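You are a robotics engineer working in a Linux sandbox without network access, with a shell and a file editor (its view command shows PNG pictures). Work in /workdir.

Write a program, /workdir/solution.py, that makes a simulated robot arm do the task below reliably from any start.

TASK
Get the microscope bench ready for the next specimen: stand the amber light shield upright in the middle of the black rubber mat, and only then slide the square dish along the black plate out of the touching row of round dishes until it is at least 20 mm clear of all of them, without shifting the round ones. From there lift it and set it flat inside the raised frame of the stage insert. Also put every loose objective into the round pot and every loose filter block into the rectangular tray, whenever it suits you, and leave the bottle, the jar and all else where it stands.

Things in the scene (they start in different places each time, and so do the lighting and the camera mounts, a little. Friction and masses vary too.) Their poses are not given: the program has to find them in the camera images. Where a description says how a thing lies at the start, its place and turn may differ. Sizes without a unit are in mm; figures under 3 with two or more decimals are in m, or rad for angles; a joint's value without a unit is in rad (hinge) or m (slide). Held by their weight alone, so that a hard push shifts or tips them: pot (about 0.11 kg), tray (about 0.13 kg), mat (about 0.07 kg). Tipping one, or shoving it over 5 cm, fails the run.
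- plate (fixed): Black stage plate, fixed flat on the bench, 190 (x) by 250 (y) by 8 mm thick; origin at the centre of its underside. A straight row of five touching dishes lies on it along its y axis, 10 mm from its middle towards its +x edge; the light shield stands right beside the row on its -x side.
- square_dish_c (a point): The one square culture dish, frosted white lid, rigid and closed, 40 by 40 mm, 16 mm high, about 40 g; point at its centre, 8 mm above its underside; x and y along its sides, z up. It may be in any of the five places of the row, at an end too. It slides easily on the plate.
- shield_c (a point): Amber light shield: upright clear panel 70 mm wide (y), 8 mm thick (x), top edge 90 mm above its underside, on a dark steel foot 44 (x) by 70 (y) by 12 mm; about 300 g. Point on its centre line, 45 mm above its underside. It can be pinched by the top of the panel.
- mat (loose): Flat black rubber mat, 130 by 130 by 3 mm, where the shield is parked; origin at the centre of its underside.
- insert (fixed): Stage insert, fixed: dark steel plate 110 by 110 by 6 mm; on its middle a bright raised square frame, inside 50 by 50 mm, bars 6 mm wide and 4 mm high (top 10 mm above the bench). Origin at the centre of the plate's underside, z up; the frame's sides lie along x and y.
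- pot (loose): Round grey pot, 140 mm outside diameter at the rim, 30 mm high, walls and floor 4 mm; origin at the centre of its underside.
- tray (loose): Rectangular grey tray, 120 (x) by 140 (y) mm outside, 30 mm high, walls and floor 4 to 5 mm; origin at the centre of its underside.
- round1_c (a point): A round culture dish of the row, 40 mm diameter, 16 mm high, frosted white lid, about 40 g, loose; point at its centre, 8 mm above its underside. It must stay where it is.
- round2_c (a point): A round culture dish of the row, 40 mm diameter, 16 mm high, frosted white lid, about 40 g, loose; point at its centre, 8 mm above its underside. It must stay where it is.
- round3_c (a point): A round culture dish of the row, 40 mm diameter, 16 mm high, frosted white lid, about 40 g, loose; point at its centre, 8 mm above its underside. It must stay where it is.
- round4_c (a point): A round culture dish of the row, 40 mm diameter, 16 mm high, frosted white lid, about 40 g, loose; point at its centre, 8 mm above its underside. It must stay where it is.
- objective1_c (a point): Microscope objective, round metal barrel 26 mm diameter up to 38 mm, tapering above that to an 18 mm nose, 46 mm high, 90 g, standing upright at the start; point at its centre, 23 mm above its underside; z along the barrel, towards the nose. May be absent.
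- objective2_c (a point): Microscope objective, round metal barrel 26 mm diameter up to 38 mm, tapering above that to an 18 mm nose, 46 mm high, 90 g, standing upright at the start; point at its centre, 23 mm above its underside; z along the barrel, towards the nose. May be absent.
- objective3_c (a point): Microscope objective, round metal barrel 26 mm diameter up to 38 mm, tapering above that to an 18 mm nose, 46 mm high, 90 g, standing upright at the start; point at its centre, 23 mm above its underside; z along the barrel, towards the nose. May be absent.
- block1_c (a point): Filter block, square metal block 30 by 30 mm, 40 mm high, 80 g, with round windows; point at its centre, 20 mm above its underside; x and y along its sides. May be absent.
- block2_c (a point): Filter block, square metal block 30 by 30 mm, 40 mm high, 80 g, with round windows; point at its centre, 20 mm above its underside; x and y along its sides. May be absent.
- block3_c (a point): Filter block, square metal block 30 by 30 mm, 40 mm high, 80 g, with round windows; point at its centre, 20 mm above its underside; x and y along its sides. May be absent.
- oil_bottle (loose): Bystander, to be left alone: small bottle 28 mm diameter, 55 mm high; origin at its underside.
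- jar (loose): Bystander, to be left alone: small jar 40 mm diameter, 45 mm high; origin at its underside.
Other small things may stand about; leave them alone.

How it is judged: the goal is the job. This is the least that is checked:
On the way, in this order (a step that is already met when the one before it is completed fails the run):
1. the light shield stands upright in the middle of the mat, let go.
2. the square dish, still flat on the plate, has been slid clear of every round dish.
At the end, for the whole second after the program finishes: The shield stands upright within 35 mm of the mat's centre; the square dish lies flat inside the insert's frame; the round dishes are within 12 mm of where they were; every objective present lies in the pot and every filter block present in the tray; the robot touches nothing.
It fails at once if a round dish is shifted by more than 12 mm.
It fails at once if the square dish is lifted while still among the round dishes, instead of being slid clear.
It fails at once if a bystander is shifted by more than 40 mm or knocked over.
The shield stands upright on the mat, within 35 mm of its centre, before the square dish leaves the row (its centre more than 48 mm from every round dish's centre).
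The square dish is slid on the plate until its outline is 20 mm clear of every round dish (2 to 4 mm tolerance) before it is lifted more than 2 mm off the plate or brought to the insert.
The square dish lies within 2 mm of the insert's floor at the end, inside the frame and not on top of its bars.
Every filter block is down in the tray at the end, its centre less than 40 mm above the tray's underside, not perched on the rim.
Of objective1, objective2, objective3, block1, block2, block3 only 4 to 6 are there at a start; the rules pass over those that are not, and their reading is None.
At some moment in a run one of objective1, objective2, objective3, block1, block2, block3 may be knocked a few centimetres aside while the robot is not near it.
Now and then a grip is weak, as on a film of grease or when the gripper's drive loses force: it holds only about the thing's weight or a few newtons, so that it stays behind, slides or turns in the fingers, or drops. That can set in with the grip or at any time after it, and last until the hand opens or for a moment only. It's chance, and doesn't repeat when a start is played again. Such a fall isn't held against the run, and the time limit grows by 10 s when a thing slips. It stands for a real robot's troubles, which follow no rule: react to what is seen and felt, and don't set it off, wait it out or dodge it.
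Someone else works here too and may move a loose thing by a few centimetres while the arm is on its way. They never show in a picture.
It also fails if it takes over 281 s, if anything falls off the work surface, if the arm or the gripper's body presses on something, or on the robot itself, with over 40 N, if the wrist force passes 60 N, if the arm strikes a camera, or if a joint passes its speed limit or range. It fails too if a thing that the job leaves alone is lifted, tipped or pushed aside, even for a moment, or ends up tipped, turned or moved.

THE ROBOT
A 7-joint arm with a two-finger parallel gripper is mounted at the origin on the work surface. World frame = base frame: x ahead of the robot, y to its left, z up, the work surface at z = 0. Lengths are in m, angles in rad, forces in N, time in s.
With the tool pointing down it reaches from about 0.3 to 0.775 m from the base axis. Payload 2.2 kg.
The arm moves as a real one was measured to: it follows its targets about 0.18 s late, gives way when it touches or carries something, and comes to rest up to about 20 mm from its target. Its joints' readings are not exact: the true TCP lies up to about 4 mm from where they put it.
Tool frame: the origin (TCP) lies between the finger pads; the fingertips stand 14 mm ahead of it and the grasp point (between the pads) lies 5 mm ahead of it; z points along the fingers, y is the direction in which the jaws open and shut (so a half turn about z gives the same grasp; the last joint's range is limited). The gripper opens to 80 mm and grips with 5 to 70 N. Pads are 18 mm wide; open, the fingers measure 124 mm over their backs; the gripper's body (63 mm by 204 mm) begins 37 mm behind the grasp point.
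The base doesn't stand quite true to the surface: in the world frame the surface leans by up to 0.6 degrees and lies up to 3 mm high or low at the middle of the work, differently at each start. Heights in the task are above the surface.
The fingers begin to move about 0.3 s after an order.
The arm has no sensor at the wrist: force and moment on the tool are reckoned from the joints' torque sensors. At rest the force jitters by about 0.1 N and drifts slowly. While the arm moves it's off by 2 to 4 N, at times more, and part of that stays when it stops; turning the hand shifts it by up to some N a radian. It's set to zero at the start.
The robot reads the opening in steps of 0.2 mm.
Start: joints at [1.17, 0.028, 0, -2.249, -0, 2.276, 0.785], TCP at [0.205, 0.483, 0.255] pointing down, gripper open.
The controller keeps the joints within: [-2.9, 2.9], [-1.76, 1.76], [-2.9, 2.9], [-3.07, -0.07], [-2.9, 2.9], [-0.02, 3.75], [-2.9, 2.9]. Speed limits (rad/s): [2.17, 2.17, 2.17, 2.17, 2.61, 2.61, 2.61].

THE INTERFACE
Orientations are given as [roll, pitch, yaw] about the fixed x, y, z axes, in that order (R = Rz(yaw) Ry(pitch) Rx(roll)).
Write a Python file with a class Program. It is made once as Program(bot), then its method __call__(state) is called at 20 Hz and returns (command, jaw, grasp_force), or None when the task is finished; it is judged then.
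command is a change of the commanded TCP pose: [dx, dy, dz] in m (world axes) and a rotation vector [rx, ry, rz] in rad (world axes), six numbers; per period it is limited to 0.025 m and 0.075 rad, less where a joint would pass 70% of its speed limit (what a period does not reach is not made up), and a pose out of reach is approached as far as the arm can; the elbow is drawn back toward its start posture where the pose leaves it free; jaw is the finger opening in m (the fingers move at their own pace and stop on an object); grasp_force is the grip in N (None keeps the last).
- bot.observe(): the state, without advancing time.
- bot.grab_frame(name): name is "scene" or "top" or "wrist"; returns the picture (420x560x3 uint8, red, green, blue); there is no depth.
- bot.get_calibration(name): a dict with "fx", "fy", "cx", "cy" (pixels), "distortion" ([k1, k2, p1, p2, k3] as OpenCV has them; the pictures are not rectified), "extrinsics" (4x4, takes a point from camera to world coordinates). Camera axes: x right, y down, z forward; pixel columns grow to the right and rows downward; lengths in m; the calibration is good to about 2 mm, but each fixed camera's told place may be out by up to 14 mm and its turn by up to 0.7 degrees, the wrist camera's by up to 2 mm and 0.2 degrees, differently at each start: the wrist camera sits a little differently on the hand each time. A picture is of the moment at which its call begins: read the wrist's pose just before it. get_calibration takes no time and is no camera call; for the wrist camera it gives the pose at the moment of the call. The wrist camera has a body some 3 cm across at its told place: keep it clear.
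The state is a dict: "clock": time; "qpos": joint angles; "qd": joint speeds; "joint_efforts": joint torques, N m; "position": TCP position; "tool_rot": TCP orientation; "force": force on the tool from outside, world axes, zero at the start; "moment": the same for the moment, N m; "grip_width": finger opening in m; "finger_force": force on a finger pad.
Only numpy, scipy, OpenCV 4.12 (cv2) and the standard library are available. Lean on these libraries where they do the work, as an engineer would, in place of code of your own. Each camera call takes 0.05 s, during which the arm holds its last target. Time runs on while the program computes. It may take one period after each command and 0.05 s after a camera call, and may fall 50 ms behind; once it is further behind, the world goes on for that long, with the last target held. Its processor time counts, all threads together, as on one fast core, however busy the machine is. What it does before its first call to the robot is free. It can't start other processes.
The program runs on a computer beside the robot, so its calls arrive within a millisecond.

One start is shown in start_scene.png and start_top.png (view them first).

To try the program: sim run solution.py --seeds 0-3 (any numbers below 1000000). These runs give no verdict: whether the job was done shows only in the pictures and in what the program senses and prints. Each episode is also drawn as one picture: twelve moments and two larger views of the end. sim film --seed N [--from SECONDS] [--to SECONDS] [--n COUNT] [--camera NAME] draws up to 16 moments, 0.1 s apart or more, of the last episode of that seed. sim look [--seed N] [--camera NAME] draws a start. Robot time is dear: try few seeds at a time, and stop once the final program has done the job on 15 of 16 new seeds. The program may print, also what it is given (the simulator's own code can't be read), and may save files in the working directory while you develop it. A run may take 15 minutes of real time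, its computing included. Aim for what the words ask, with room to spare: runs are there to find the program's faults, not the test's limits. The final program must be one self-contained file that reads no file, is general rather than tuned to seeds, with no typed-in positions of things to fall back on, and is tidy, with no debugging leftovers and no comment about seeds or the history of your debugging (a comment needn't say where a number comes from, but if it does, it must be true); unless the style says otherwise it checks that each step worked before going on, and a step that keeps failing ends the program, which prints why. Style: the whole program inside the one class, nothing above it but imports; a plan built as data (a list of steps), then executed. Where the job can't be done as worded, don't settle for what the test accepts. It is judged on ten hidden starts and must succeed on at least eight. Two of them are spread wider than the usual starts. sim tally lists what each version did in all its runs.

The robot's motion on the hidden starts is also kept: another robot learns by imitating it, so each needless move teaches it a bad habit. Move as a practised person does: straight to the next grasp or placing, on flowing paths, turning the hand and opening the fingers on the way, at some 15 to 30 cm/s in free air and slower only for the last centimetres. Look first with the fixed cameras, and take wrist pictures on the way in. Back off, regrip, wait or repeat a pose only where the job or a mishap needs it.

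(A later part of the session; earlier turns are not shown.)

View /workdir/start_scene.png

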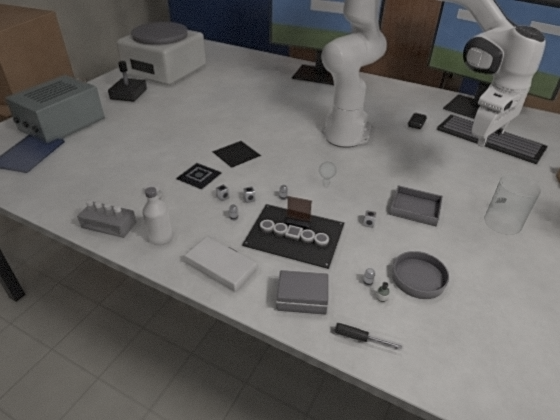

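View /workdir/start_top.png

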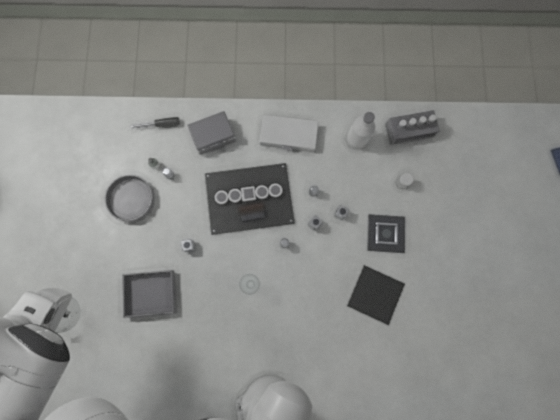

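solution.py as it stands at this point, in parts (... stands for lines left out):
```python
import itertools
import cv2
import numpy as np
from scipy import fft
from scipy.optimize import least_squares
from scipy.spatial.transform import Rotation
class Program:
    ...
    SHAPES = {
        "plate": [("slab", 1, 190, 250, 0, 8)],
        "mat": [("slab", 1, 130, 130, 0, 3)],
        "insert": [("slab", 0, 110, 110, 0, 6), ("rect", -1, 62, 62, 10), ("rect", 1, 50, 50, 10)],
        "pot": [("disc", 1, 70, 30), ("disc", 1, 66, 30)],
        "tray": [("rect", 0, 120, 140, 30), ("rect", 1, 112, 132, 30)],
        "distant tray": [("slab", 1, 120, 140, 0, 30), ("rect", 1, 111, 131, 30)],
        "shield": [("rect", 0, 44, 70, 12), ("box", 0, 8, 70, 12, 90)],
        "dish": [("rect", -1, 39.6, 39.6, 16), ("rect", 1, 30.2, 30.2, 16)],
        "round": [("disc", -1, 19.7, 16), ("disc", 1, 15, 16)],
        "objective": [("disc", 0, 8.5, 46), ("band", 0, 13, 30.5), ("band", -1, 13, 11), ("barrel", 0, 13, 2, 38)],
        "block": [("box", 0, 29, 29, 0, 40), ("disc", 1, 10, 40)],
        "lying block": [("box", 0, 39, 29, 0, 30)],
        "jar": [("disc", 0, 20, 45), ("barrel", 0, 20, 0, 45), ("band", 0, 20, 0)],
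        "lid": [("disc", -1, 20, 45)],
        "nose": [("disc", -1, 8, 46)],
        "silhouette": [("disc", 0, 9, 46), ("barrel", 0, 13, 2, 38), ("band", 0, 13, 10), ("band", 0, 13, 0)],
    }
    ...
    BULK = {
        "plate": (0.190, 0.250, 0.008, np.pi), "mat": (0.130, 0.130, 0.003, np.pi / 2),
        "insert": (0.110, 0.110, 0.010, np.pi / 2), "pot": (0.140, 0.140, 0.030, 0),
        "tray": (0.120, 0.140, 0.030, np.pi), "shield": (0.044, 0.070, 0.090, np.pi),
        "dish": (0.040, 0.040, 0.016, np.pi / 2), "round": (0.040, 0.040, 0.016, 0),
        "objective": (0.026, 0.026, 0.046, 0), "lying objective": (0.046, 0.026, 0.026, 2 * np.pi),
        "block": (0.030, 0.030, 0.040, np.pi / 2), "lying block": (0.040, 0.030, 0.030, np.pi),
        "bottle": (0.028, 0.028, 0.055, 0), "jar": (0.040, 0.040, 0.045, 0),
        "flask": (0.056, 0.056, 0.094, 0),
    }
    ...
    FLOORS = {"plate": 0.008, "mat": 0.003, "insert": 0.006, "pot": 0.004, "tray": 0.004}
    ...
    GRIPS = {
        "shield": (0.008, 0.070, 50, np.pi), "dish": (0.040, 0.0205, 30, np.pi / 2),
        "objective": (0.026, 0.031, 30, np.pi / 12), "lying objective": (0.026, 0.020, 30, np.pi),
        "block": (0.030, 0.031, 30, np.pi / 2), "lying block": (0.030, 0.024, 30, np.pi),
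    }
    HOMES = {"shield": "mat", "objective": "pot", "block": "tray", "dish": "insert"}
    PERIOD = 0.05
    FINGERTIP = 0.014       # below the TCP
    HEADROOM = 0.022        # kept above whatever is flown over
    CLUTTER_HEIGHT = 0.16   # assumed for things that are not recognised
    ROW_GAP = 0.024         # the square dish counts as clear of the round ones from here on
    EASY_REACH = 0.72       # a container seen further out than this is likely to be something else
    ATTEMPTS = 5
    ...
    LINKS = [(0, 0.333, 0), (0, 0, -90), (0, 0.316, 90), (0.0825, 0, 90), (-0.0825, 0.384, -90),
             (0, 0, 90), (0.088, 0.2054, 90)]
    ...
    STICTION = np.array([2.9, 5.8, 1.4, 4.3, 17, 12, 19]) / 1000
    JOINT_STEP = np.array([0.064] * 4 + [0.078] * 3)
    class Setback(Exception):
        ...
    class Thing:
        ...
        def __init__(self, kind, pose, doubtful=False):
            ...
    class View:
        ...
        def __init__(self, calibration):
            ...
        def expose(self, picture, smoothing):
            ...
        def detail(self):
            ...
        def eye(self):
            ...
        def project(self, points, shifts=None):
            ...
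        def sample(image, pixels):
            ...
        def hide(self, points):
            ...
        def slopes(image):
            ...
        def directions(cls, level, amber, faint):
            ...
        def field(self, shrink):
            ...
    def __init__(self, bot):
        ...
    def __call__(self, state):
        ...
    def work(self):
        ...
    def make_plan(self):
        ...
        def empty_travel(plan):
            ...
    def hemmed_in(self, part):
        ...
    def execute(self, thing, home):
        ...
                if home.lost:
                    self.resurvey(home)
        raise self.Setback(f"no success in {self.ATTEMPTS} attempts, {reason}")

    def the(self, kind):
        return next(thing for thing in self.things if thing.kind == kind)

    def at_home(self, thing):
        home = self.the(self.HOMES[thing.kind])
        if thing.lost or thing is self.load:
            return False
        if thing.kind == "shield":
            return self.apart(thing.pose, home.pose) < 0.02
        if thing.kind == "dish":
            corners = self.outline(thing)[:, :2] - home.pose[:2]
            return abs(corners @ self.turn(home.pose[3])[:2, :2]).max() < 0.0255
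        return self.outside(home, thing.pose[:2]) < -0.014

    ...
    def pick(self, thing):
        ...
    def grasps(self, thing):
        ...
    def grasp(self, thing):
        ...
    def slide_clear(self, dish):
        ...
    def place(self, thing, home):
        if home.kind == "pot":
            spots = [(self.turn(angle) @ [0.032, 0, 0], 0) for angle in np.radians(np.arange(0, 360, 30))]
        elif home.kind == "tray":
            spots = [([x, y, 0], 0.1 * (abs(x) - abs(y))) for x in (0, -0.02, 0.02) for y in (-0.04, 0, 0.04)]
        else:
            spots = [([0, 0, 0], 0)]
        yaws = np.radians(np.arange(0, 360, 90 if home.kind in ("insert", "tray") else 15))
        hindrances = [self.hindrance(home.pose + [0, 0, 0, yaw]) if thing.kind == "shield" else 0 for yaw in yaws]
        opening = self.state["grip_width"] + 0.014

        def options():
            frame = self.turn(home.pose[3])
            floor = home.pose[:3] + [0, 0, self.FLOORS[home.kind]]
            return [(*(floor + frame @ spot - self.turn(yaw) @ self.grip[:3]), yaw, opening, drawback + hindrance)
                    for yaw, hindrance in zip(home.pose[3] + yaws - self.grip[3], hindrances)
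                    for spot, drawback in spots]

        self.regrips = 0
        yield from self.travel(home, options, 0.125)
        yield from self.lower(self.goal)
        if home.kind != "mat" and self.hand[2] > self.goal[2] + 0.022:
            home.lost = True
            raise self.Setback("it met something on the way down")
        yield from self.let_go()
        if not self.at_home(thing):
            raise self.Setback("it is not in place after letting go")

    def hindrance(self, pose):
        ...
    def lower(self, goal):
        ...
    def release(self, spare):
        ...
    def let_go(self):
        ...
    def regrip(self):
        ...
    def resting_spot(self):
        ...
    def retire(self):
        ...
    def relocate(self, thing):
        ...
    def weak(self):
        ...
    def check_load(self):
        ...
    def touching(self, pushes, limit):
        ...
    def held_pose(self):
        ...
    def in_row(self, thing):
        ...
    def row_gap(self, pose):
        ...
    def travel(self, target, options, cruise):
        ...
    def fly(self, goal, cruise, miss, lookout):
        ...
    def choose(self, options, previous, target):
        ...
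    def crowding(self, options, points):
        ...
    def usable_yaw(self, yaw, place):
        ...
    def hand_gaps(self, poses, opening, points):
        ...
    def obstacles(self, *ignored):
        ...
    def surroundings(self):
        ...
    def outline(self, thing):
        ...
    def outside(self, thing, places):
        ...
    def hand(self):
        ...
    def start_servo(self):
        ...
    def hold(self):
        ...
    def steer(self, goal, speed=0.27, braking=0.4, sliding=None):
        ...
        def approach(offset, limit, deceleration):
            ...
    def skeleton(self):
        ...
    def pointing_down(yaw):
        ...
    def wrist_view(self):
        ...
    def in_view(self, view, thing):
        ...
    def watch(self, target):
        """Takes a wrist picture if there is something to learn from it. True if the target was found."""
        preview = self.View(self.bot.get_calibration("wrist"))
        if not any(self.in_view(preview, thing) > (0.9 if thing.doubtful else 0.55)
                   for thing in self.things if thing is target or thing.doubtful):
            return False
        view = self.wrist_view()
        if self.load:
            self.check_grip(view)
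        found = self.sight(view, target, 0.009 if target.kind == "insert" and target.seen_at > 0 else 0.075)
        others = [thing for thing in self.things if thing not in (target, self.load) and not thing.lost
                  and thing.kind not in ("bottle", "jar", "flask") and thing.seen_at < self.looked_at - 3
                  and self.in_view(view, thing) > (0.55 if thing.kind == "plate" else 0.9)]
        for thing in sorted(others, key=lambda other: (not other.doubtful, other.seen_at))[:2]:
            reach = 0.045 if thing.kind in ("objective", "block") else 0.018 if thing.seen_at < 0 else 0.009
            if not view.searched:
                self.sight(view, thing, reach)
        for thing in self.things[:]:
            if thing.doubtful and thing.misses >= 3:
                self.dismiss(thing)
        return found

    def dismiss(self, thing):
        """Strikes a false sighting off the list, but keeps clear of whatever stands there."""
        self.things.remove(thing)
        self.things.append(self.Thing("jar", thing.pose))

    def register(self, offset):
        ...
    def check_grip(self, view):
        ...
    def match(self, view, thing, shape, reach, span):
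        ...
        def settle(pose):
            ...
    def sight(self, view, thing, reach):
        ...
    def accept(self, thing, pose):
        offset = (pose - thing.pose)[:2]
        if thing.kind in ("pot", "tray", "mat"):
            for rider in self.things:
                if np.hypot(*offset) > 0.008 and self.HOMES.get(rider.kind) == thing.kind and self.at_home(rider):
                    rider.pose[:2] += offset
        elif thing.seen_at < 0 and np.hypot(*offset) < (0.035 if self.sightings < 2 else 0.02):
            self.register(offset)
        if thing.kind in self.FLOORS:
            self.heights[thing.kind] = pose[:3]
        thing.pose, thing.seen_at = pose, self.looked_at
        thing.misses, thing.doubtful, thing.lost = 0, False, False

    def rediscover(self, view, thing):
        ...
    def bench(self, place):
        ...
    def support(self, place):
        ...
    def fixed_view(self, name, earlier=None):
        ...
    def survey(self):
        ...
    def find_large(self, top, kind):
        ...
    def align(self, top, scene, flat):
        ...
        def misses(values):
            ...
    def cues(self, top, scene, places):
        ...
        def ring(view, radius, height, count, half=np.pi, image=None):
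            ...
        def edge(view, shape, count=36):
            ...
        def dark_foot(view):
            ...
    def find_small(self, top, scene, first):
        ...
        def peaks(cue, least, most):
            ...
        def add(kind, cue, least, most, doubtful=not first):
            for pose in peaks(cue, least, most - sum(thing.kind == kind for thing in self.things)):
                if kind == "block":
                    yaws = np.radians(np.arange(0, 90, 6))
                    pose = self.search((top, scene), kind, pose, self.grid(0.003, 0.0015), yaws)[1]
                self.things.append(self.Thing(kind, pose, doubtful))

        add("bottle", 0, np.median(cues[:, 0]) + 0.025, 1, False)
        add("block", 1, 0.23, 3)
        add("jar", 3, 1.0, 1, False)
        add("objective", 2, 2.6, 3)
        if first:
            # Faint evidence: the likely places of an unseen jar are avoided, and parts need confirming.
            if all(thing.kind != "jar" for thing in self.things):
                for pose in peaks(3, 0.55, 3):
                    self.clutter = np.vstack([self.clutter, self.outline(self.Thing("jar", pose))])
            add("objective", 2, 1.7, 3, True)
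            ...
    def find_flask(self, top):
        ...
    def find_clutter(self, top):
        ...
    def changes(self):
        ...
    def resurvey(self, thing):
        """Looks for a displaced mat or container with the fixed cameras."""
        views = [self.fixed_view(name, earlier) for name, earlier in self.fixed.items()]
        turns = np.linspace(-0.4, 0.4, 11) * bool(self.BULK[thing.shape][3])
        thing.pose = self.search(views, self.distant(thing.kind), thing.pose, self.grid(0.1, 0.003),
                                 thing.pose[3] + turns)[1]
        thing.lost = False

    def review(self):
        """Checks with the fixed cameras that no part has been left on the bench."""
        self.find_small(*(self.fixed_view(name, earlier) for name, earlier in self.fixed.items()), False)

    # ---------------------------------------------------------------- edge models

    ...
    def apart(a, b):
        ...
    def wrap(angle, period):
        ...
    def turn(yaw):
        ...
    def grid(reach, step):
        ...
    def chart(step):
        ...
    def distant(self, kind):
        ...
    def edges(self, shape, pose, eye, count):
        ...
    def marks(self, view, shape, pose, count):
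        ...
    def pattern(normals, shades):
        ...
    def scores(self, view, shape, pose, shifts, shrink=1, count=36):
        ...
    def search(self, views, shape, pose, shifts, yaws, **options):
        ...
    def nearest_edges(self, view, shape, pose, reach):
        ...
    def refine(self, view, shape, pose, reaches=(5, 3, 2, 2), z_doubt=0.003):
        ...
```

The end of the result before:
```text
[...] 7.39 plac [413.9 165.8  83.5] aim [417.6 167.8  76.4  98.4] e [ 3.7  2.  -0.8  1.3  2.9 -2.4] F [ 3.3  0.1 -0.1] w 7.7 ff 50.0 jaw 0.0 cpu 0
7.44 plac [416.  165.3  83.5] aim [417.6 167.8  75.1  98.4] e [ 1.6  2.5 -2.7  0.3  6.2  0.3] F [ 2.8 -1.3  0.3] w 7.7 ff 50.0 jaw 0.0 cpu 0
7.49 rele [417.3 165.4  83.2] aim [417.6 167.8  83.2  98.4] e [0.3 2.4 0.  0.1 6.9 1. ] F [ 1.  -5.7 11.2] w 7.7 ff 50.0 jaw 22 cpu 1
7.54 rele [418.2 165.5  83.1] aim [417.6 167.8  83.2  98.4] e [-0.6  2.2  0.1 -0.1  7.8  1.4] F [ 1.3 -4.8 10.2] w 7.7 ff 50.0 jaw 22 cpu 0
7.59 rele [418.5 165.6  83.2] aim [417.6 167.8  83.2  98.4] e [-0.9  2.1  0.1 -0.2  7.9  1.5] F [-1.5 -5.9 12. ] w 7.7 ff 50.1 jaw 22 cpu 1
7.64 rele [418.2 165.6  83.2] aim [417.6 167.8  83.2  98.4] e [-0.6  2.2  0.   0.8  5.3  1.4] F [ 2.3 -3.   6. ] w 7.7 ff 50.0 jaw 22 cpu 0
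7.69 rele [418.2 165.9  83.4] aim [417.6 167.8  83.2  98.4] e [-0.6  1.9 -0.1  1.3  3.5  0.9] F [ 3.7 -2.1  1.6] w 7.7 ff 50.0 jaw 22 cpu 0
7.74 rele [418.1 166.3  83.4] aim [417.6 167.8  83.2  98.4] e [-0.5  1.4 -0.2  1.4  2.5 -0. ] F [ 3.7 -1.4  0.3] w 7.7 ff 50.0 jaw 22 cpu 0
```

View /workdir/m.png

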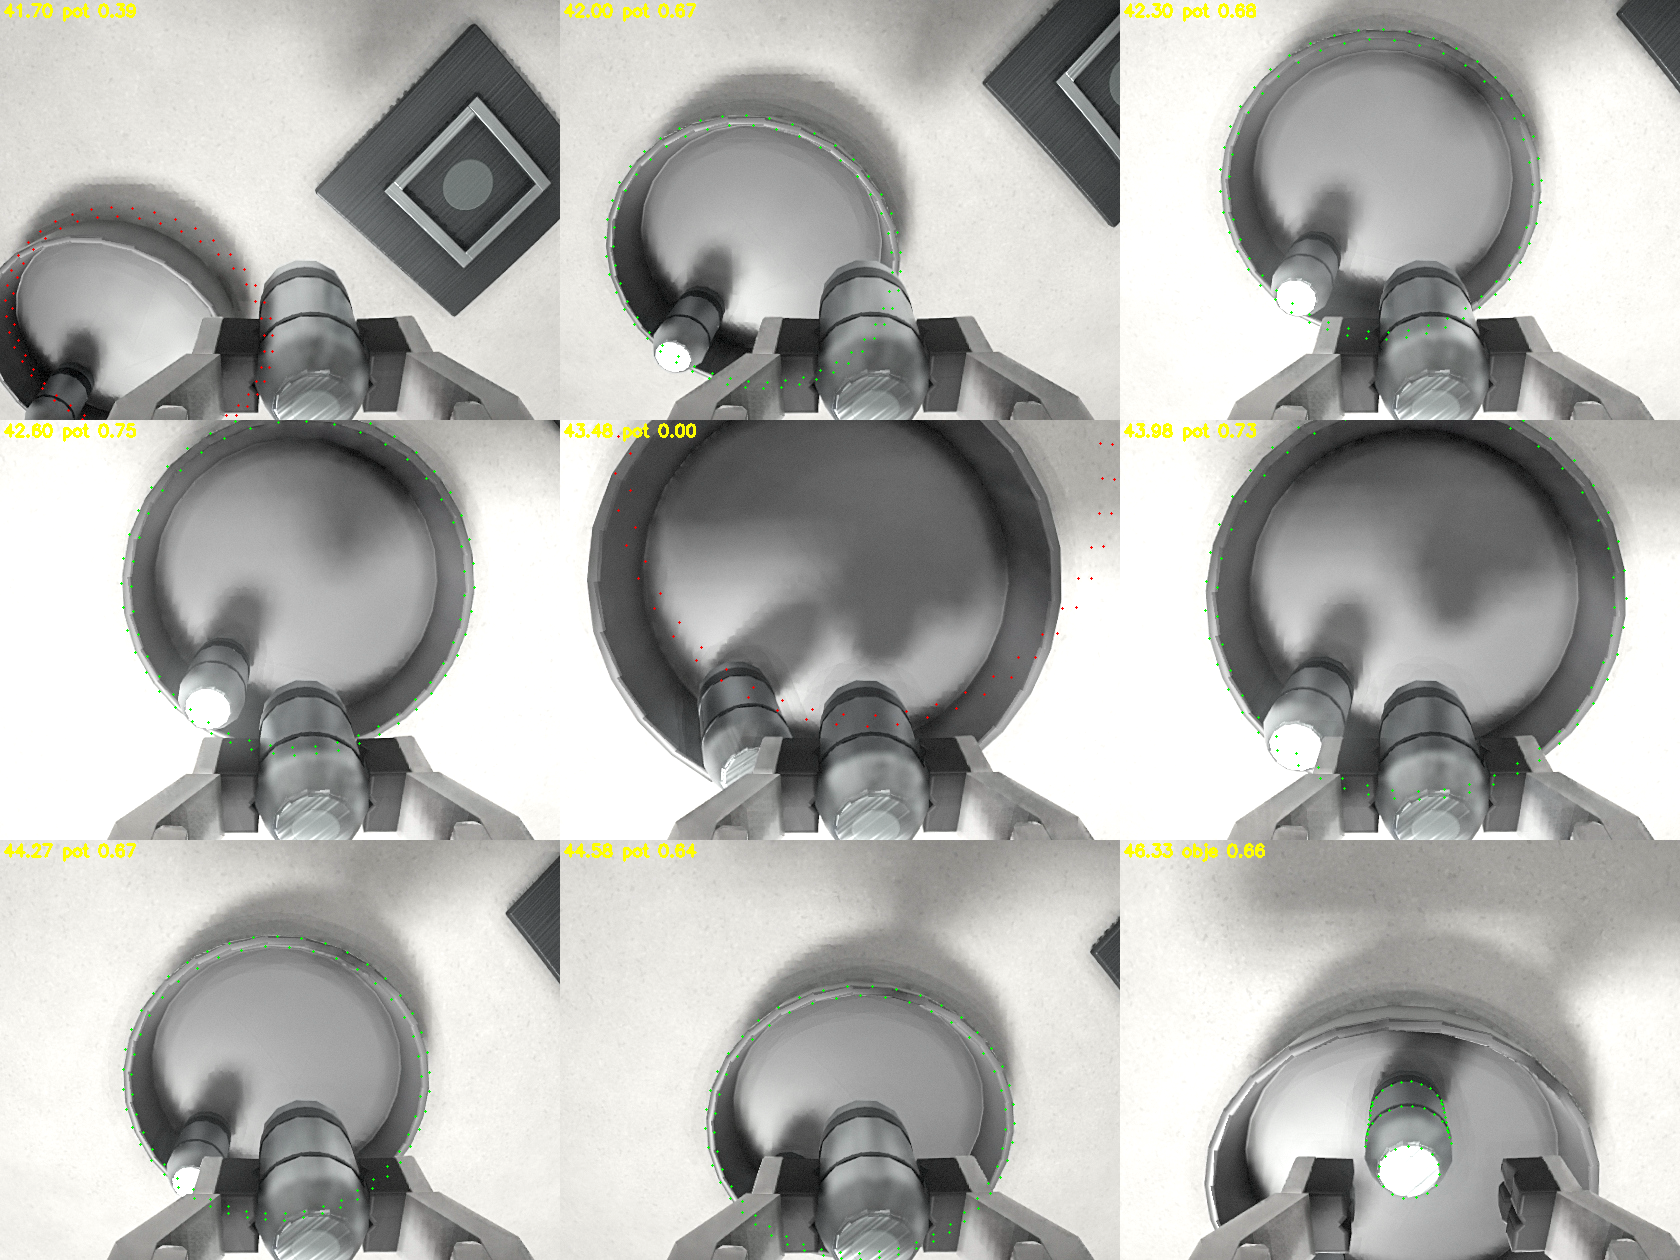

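```bash
cd /workdir && python3 - <<'E'
s=open('/workdir/solution.py').read()
def rep(a,b,n=1):
    global s
    assert s.count(a)==n,(s.count(a),a)
    s=s.replace(a,b)
rep('''        for thing in sorted(others, key=lambda other: (not other.doubtful, other.seen_at))[:2]:
            reach = 0.045 if thing.kind in ("objective", "block") else 0.018 if thing.seen_at < 0 else 0.009
            if not view.searched:
                self.sight(view, thing, reach)
''','''        contents = [thing for thing in self.contents(target) if thing in others]
        for thing in contents:
            self.sight(view, thing, 0.09)
        for thing in sorted(others, key=lambda other: (not other.doubtful, other.seen_at))[:2]:
            reach = 0.045 if thing.kind in ("objective", "block") else 0.018 if thing.seen_at < 0 else 0.009
            if not view.searched and thing not in contents:
                self.sight(view, thing, reach)
''')
rep('''            for rider in self.things:
                if np.hypot(*offset) > 0.008 and self.HOMES.get(rider.kind) == thing.kind and self.at_home(rider):
                    rider.pose[:2] += offset
''','''            for rider in self.contents(thing) if np.hypot(*offset) > 0.008 else ():
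                rider.pose[:2] += offset
''')
rep('''    def at_home(self, thing):''','''    def contents(self, home):
        return [thing for thing in self.things if self.HOMES.get(thing.kind) == home.kind and self.at_home(thing)]

    def at_home(self, thing):''')
rep('''            home.lost = True
            raise self.Setback("it met something on the way down")''','''            self.avoid([*self.hand[:2], home.pose[2], 0])
            raise self.Setback("it met something on the way down")''')
rep('''                    self.clutter = np.vstack([self.clutter, self.outline(self.Thing("jar", pose))])
''','''                    self.avoid(pose)
''')
rep('''        self.things.append(self.Thing("jar", thing.pose))
''','''        self.avoid(thing.pose)

    def avoid(self, pose):
        """Notes an obstacle of about the jar's size."""
        self.clutter = np.vstack([self.clutter, self.outline(self.Thing("jar", pose))])
''')
open('/workdir/solution.py','w').write(s)
E
awk 'length>120{print FILENAME": "FNR": "length}' solution.py; grep -n "def dismiss" -A10 solution.py; grep -n "def review" -A4 solution.py; sed -n 1,75p solution.py
```

```text
745:    def dismiss(self, thing):
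746-        """Strikes a false sighting off the list, but keeps clear of whatever stands there."""
747-        self.things.remove(thing)
748-        self.avoid(thing.pose)
749-
750-    def avoid(self, pose):
751-        """Notes an obstacle of about the jar's size."""
752-        self.clutter = np.vstack([self.clutter, self.outline(self.Thing("jar", pose))])
753-
754-    def register(self, offset):
755-        """Shifts the survey and the fixed cameras by the mean of what first wrist sightings show them to be out."""
1088:    def review(self):
1089-        """Checks with the fixed cameras that no part has been left on the bench."""
1090-        self.find_small(*(self.fixed_view(name, earlier) for name, earlier in self.fixed.items()), False)
1091-
1092-    # ---------------------------------------------------------------- edge models
import itertools

import cv2
import numpy as np
from scipy import fft
from scipy.optimize import least_squares
from scipy.spatial.transform import Rotation


class Program:
    """Readies the microscope bench: shield to mat, parts to pot and tray, square dish to insert.

    The fixed cameras survey the bench once and the plan is built from that survey. On the way to
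    each grasp or placing the wrist camera refits an edge model of the target. A pose is
    (x, y, z, yaw): of the underside for a thing, of the TCP for the hand, which always points down.
    """

    # Edge models in mm, z up from the underside. Each entry is (form, shade, sizes); shade is
    # +1 where the picture is brighter outside the edge, -1 where inside, 0 where it may be either.
    # rect: x, y, height; box (all visible edges) and slab (outline only): x, y, bottom, top;
    # disc and band (its near half): radius, height; barrel (its two sides): radius, bottom, top.
    SHAPES = {
        "plate": [("slab", 1, 190, 250, 0, 8)],
        "mat": [("slab", 1, 130, 130, 0, 3)],
        "insert": [("slab", 0, 110, 110, 0, 6), ("rect", -1, 62, 62, 10), ("rect", 1, 50, 50, 10)],
        "pot": [("disc", 1, 70, 30), ("disc", 1, 66, 30)],
        "tray": [("rect", 0, 120, 140, 30), ("rect", 1, 112, 132, 30)],
        "distant tray": [("slab", 1, 120, 140, 0, 30), ("rect", 1, 111, 131, 30)],
        "shield": [("rect", 0, 44, 70, 12), ("box", 0, 8, 70, 12, 90)],
        "dish": [("rect", -1, 39.6, 39.6, 16), ("rect", 1, 30.2, 30.2, 16)],
        "round": [("disc", -1, 19.7, 16), ("disc", 1, 15, 16)],
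        "objective": [("disc", 0, 8.5, 46), ("band", 0, 13, 30.5), ("band", -1, 13, 11), ("barrel", 0, 13, 2, 38)],
        "block": [("box", 0, 29, 29, 0, 40), ("disc", 1, 10, 40)],
        "lying block": [("box", 0, 39, 29, 0, 30)],
        "jar": [("disc", 0, 20, 45), ("barrel", 0, 20, 0, 45), ("band", 0, 20, 0)],
        "lid": [("disc", -1, 20, 45)],
        "nose": [("disc", -1, 8, 46)],
        "silhouette": [("disc", 0, 9, 46), ("barrel", 0, 13, 2, 38), ("band", 0, 13, 10), ("band", 0, 13, 0)],
    }
    # Length, width and height in m, and the turn after which the thing looks the same (0: round).
    BULK = {
        "plate": (0.190, 0.250, 0.008, np.pi), "mat": (0.130, 0.130, 0.003, np.pi / 2),
        "insert": (0.110, 0.110, 0.010, np.pi / 2), "pot": (0.140, 0.140, 0.030, 0),
        "tray": (0.120, 0.140, 0.030, np.pi), "shield": (0.044, 0.070, 0.090, np.pi),
        "dish": (0.040, 0.040, 0.016, np.pi / 2), "round": (0.040, 0.040, 0.016, 0),
        "objective": (0.026, 0.026, 0.046, 0), "lying objective": (0.046, 0.026, 0.026, 2 * np.pi),
        "block": (0.030, 0.030, 0.040, np.pi / 2), "lying block": (0.040, 0.030, 0.030, np.pi),
        "bottle": (0.028, 0.028, 0.055, 0), "jar": (0.040, 0.040, 0.045, 0),
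        "flask": (0.056, 0.056, 0.094, 0),
    }
    # Height of the surface that things rest on.
    FLOORS = {"plate": 0.008, "mat": 0.003, "insert": 0.006, "pot": 0.004, "tray": 0.004}
    # Gripped width, TCP height above the underside, grip force, and the step between usable hand yaws.
    GRIPS = {
        "shield": (0.008, 0.070, 50, np.pi), "dish": (0.040, 0.0205, 30, np.pi / 2),
        "objective": (0.026, 0.031, 30, np.pi / 12), "lying objective": (0.026, 0.020, 30, np.pi),
        "block": (0.030, 0.031, 30, np.pi / 2), "lying block": (0.030, 0.024, 30, np.pi),
    }
    HOMES = {"shield": "mat", "objective": "pot", "block": "tray", "dish": "insert"}

    PERIOD = 0.05
    FINGERTIP = 0.014       # below the TCP
    HEADROOM = 0.022        # kept above whatever is flown over
    CLUTTER_HEIGHT = 0.16   # assumed for things that are not recognised
    ROW_GAP = 0.024         # the square dish counts as clear of the round ones from here on
    EASY_REACH = 0.72       # a container seen further out than this is likely to be something else
    ATTEMPTS = 5
    # Modified Denavit-Hartenberg rows (a, d, alpha) of the arm, the last one up to the TCP.
    LINKS = [(0, 0.333, 0), (0, 0, -90), (0, 0.316, 90), (0.0825, 0, 90), (-0.0825, 0.384, -90),
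             (0, 0, 90), (0.088, 0.2054, 90)]
    # How far each joint's target is put ahead to overcome its friction, and its largest step per period.
    STICTION = np.array([2.9, 5.8, 1.4, 4.3, 17, 12, 19]) / 1000
    JOINT_STEP = np.array([0.064] * 4 + [0.078] * 3)

    class Setback(Exception):
```

```bash
cd /workdir && python3 - <<'E'
s=open('/workdir/solution.py').read()
a='''        self.things.remove(thing)
        self.avoid(thing.pose)
'''
assert a in s
open('/workdir/solution.py','w').write(s.replace(a,'''        self.things.remove(thing)
        self.things.append(self.Thing("jar", thing.pose))
'''))
E
sed -n 480,760p solution.py
```

```text
        """Distance from the outline of a square dish at this place to the nearest round dish."""
        rounds = np.array([thing.pose[:2] for thing in self.things if thing.kind == "round"])
        local = abs((rounds - pose[:2]) @ self.turn(self.the("plate").pose[3])[:2, :2])
        return np.linalg.norm(np.maximum(local - 0.02, 0), axis=1).min() - 0.02

    # ---------------------------------------------------------------- paths

    def travel(self, target, options, cruise):
        """Flies to the best of the options, watching the target, until committed to the last centimetres."""
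        deadline = self.state["clock"] + 20
        target.misses, confirmed, choice = 0, False, self.choose(options(), None, target)
        while True:
            self.check_load()
            *goal, opening, _ = options()[choice]
            self.goal = np.array([*goal[:3], self.usable_yaw(goal[3], goal)])
            if self.load and self.weak() and self.regrips < 2:
                regrips = self.regrips
                yield from self.regrip()
                if self.regrips > regrips:
                    continue
            if self.load is None and self.apart(self.aim, self.goal) < 0.25:
                self.jaw = opening
            lowest = self.grip[2] if self.load else -self.FINGERTIP
            brink = max(target.pose[2] + self.BULK[target.shape][2] - lowest + 0.012, self.goal[2] + 0.03)
            miss = max(self.apart(self.aim, self.goal), self.apart(self.hand, self.goal) - 0.003,
                       0.06 * abs(self.aim[3] - self.goal[3]))
            lined_up = confirmed and miss < 0.004 and (self.load or self.state["grip_width"] > opening - 0.004)
            if lined_up and self.aim[2] < brink:
                return
            if target.misses >= 4 or self.state["clock"] > deadline:
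                target.lost = True
                raise self.Setback(f"the {target.kind} is not where it was expected")
            if lined_up:
                yield self.steer(self.goal, 0.14, 0.25)
            else:
                lookout = cruise + 0.015 * target.misses if target.misses else min(cruise, self.aim[2])
                yield self.fly(self.goal, cruise, miss, 0 if confirmed else lookout)
            if self.state["clock"] > self.looked_at + 0.27:
                before, misses = target.pose.copy(), target.misses
                if self.watch(target):
                    steady = self.apart(before, target.pose) < 0.008
                    confirmed = miss < 0.12 and steady
                    if miss > 0.02 or not steady:
                        choice = self.choose(options(), choice, target)
                elif target.misses > 1 or (miss < 0.01 and not confirmed):
                    target.misses, confirmed = misses + 1, False
                if target not in self.things:
                    raise self.Setback("it is not a part")

    def fly(self, goal, cruise, miss, lookout):
        """One period of an arc: up clear of what is in the way, across, and down a slope to the goal."""
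        length = max(self.apart(self.aim, goal), 0.1 * abs(goal[3] - self.aim[3]))
        shares = np.linspace(0, 1, 2 + int(length / 0.015))
        path = self.aim + np.outer(shares, goal - self.aim)
        gaps, tops = self.hand_gaps(path, max(self.jaw, self.state["grip_width"]), self.surroundings())
        ground = self.bench(self.aim) + 0.014 - (self.grip[2] if self.load else -self.FINGERTIP)
        safe = np.where(gaps < 0.02, tops, ground).max(axis=(1, 2), initial=ground)
        hover = safe[-1] + self.HEADROOM
        height = max(safe.max() + self.HEADROOM, lookout, min(hover + 0.7 * miss, max(cruise, hover + 0.03)))
        blocked = shares[safe + 0.003 > self.aim[2]]
        waypoint = self.aim + (max(0, blocked[0] - shares[1]) if len(blocked) else 1) * (goal - self.aim)
        return self.steer([*waypoint[:2], height, waypoint[3]])

    def choose(self, options, previous, target):
        """Index of the option with room to spare, little turning and the least drawback."""
        options = np.array(options)
        options[:, 3] = [self.usable_yaw(option[3], option) for option in options]
        wrist = options[:, 3] - np.arctan2(options[:, 1], options[:, 0]) - np.pi / 4
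        cost = options[:, 5] + 0.004 * abs(options[:, 3] - self.aim[3]) + 0.003 * np.maximum(abs(wrist) - 1.8, 0)
        cost += self.crowding(options, self.obstacles(self.load or target))
        cost += 0.5 * self.crowding(options, self.clutter)
        if previous is not None:
            cost[previous] -= 0.004
        return cost.argmin()

    def crowding(self, options, points):
        """For each option, by how much the hand lacks comfortable room among the points."""
        room = np.ones(len(options))
        for opening in np.unique(options[:, 4]):
            same = options[:, 4] == opening
            gaps, tops = self.hand_gaps(options[same], opening, points)
            room[same] = np.maximum(gaps, options[same, 2, None, None] - tops).min(axis=(1, 2), initial=1)
        return np.maximum(0.016 - room, 0) + 2 * np.maximum(0.007 - room, 0)

    def usable_yaw(self, yaw, place):
        """The equivalent yaw that leaves the last joint nearest the middle of its range."""
        middle = np.arctan2(place[1], place[0]) + np.pi / 4
        return middle + self.wrap(yaw - middle, 2 * np.pi)

    def hand_gaps(self, poses, opening, points):
        """Horizontal gap from each part of the hand to each point, and the TCP height that just clears it."""
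        half = opening / 2
        # Centre x, y, half sizes x, y and underside, from the TCP: fingers, body, camera.
        parts = [(0, side * (half + thick / 2), 0.011, thick / 2, bottom)
                 for side in (-1, 1) for thick, bottom in ((0.014, -self.FINGERTIP), (0.022, 0.006))]
        parts += [(0, 0, 0.032, 0.102, 0.032), (0.066, 0.007, 0.02, 0.02, 0.058)]
        if self.load:
            sizes = abs(self.turn(self.grip[3])[:2, :2]) @ self.BULK[self.load.shape][:2] / 2
            parts.append((0, 0, *sizes, self.grip[2]))
        parts = np.array(parts, np.float32)
        low, high = poses[:, :2].min(axis=0) - 0.13, poses[:, :2].max(axis=0) + 0.13
        points = points[((points[:, :2] > low) & (points[:, :2] < high)).all(axis=1)]
        offsets = (points[:, 0] + 1j * points[:, 1]) - (poses[:, :1] + 1j * poses[:, 1:2])
        local = np.complex64(offsets * np.exp(-1j * poses[:, 3:4]))[..., None]
        x, y = abs(local.real - parts[:, 0]) - parts[:, 2], abs(local.imag - parts[:, 1]) - parts[:, 3]
        gaps = np.hypot(np.maximum(x, 0), np.maximum(y, 0)) + np.minimum(np.maximum(x, y), 0)
        return gaps, np.float32(points[:, 2:] - parts[:, 4])

    def obstacles(self, *ignored):
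        """Points along the top edges of the known things that stand up from the bench."""
        return np.vstack([self.outline(thing) for thing in self.things
                          if thing not in ignored and self.BULK[thing.shape][2] > 0.012])

    def surroundings(self):
        return np.vstack([self.obstacles(self.load), self.clutter])

    def outline(self, thing):
        """Points along the thing's top edge."""
        length, width, height, period = self.BULK[thing.shape]
        length = 0.016 if thing.kind == "shield" else length
        wall = 0.004 if thing.kind in ("pot", "tray") else 0
        angles = np.linspace(0, 2 * np.pi, 48 if wall else 16, endpoint=False)
        ring = np.c_[np.cos(angles), np.sin(angles), np.zeros(len(angles))]
        if period:
            ring /= abs(ring).max(axis=1, keepdims=True)
        ring = ring * [length / 2 - wall, width / 2 - wall, 0] + [0, 0, height]
        return thing.pose[:3] + ring @ self.turn(thing.pose[3]).T

    def outside(self, thing, places):
        """How far places lie outside the thing's footprint; negative inside."""
        length, width, _, period = self.BULK[thing.shape]
        local = (places[..., :2] - thing.pose[:2]) @ self.turn(thing.pose[3])[:2, :2]
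        if not period:
            return np.linalg.norm(local, axis=-1) - length / 2
        return (abs(local) - [length / 2, width / 2]).max(axis=-1)

    # ---------------------------------------------------------------- servo

    @property
    def hand(self):
        yaw = self.aim[3] + self.wrap(self.state["tool_rot"][2] - self.aim[3], 2 * np.pi)
        return np.array([*self.state["position"], yaw])

    def start_servo(self):
        self.aim = np.array([*self.state["position"], self.state["tool_rot"][2]])
        self.goal, self.velocity = self.aim.copy(), np.zeros(4)
        self.sent = self.aim[:3].copy(), self.pointing_down(self.aim[3])
        self.trail = [(self.state["clock"], *self.aim)]
        self.error, self.error_sum, self.pressed = np.zeros(6), np.zeros(6), 0.0

    def hold(self):
        """Keeps the last target, with the aim at rest where the hand is."""
        self.aim[2], self.velocity = self.hand[2], np.zeros(4)
        self.trail = [(self.state["clock"] + self.PERIOD, *self.aim)]
        return np.zeros(6)

    def steer(self, goal, speed=0.27, braking=0.4, sliding=None):
        """Moves the aim smoothly towards the goal; returns the command that keeps the arm on the aim.

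        While `sliding` in a direction, the hand leans on the surface and is held mainly to its line.
        """
        def approach(offset, limit, deceleration):
            distance, ease = np.linalg.norm(offset) + 1e-9, 0.1 * deceleration
            return offset / distance * min(limit, np.sqrt(2 * deceleration * distance + ease ** 2) - ease)

        self.state = self.bot.observe()
        now = self.state["clock"]
        for _ in range(int(np.clip(round((now + self.PERIOD - self.trail[-1][0]) / self.PERIOD), 1, 2))):
            offset = goal - self.aim
            wanted = np.r_[approach(offset[:2], speed, braking), approach(offset[2], min(speed, 0.22), braking)]
            change = wanted / max(1, np.linalg.norm(wanted) / speed) - self.velocity[:3]
            change /= max(1, np.linalg.norm(change) / (0.8 * self.PERIOD))
            self.velocity += [*change, np.clip(approach(offset[3], 1.2, 2.2) - self.velocity[3], -0.17, 0.17)]
            self.aim = self.aim + self.velocity * self.PERIOD
        self.trail = self.trail[-8:] + [(now + self.PERIOD, *self.aim)]
        times, *trail = np.transpose(self.trail)
        due = [np.interp(now - 0.155, times, values) for values in trail]
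        twist = self.pointing_down(due[3]) * Rotation.from_euler("xyz", self.state["tool_rot"]).inv()
        error = np.r_[due[:3] - self.state["position"], twist.as_rotvec()]
        # The integral acts when the hand is slow, and fades while it flies.
        slowness = 1 / (1 + self.velocity[:2] @ self.velocity[:2] / 0.07 ** 2)
        if sliding is not None:
            error[:3] = (1.6 * error[:3] - 1.2 * (error[:3] @ sliding) * sliding) * [1, 1, 0]
            slowness = 1
        self.pressed += np.clip((0 if sliding is None else 0.004) - self.pressed, -0.003, 0.003)
        scale = np.array([1, 1, 1, 3, 3, 3])
        self.error_sum += self.PERIOD * (4 * slowness * error / max(1, abs(error / scale).max() / 0.006)
                                         - 3 * (1 - slowness) * self.error_sum)
        self.error_sum = np.clip(self.error_sum, -0.02 * scale, 0.02 * scale)

        joints, axes = self.skeleton()
        jacobian = np.vstack([np.cross(axes, joints[-1] - joints).T, axes.T])
        inverse = np.linalg.pinv(jacobian)
        motion = np.r_[self.velocity[:3], 0, 0, self.velocity[3]]
        lead = (0.04 * motion + 0.14 * np.r_[change, 0, 0, 0] + 0.5 * error + 0.85 * (error - self.error)
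                + self.error_sum + jacobian @ (self.STICTION * np.tanh(inverse @ (motion + 1.3 * error) / 0.015)))
        self.error = error
        position, rotation = self.sent
        turning = Rotation.from_rotvec(lead[3:]) * self.pointing_down(self.aim[3]) * rotation.inv()
        command = np.r_[self.aim[:3] + lead[:3] - [0, 0, self.pressed] - position, turning.as_rotvec()]
        command /= max(1, np.linalg.norm(command[:3]) / 0.0249, np.linalg.norm(command[3:]) / 0.0749,
                       (abs(inverse @ command) / self.JOINT_STEP).max())
        self.sent = position + command[:3], Rotation.from_rotvec(command[3:]) * rotation
        return command

    def skeleton(self):
        """A point on each joint's axis, the last one the TCP, and the directions of the axes."""
        frame, frames = np.eye(4), []
        for (a, d, alpha), angle in zip(self.LINKS, self.state["qpos"]):
            link = np.eye(4)
            tilt = Rotation.from_euler("x", alpha, degrees=True).as_matrix()
            link[:3, :3], link[:3, 3] = tilt @ self.turn(angle), tilt @ [a, 0, d]
            frame = frame @ link
            frames.append(frame)
        return np.array(frames)[:, :3, 3], np.array(frames)[:, :3, 2]

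    @staticmethod
    def pointing_down(yaw):
        return Rotation.from_euler("xyz", [np.pi, 0, yaw])

    # ---------------------------------------------------------------- wrist camera

    def wrist_view(self):
        self.state = self.bot.observe()
        self.looked_at = self.state["clock"]
        calibration = self.bot.get_calibration("wrist")
        view = self.View(calibration)
        view.expose(self.bot.grab_frame("wrist"), 0.8)
        tool, half = Rotation.from_euler("xyz", self.state["tool_rot"]), self.state["grip_width"] / 2
        for side in (-1, 1):
            corners = [(x, side * (half + y), z) for x in (-0.0115, 0.0115)
                       for y, z in ((-0.003, 0.012), (0.013, 0.012), (-0.003, -0.035), (0.026, -0.035))]
            view.hide(self.state["position"] + tool.apply(corners))
        return view

    def in_view(self, view, thing):
        """Share of the thing's edges that fall in the free part of the picture."""
        pixels = view.project(self.edges(thing.shape, thing.pose, view.eye, 24)[0])
        return view.sample(view.free, pixels[None]).mean()

    def watch(self, target):
        """Takes a wrist picture if there is something to learn from it. True if the target was found."""
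        preview = self.View(self.bot.get_calibration("wrist"))
        if not any(self.in_view(preview, thing) > (0.9 if thing.doubtful else 0.55)
                   for thing in self.things if thing is target or thing.doubtful):
            return False
        view = self.wrist_view()
        if self.load:
            self.check_grip(view)
        found = self.sight(view, target, 0.009 if target.kind == "insert" and target.seen_at > 0 else 0.075)
        others = [thing for thing in self.things if thing not in (target, self.load) and not thing.lost
                  and thing.kind not in ("bottle", "jar", "flask") and thing.seen_at < self.looked_at - 3
                  and self.in_view(view, thing) > (0.55 if thing.kind == "plate" else 0.9)]
        contents = [thing for thing in self.contents(target) if thing in others]
        for thing in contents:
            self.sight(view, thing, 0.09)
        for thing in sorted(others, key=lambda other: (not other.doubtful, other.seen_at))[:2]:
            reach = 0.045 if thing.kind in ("objective", "block") else 0.018 if thing.seen_at < 0 else 0.009
            if not view.searched and thing not in contents:
                self.sight(view, thing, reach)
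        for thing in self.things[:]:
            if thing.doubtful and thing.misses >= 3:
                self.dismiss(thing)
        return found

    def dismiss(self, thing):
        """Strikes a false sighting off the list, but keeps clear of whatever stands there."""
        self.things.remove(thing)
        self.things.append(self.Thing("jar", thing.pose))

    def avoid(self, pose):
        """Notes an obstacle of about the jar's size."""
        self.clutter = np.vstack([self.clutter, self.outline(self.Thing("jar", pose))])

    def register(self, offset):
        """Shifts the survey and the fixed cameras by the mean of what first wrist sightings show them to be out."""
        self.sightings += 1
        shift = offset / self.sightings
        for thing in self.things:
            if thing.seen_at < 0:
                thing.pose[:2] += shift
```

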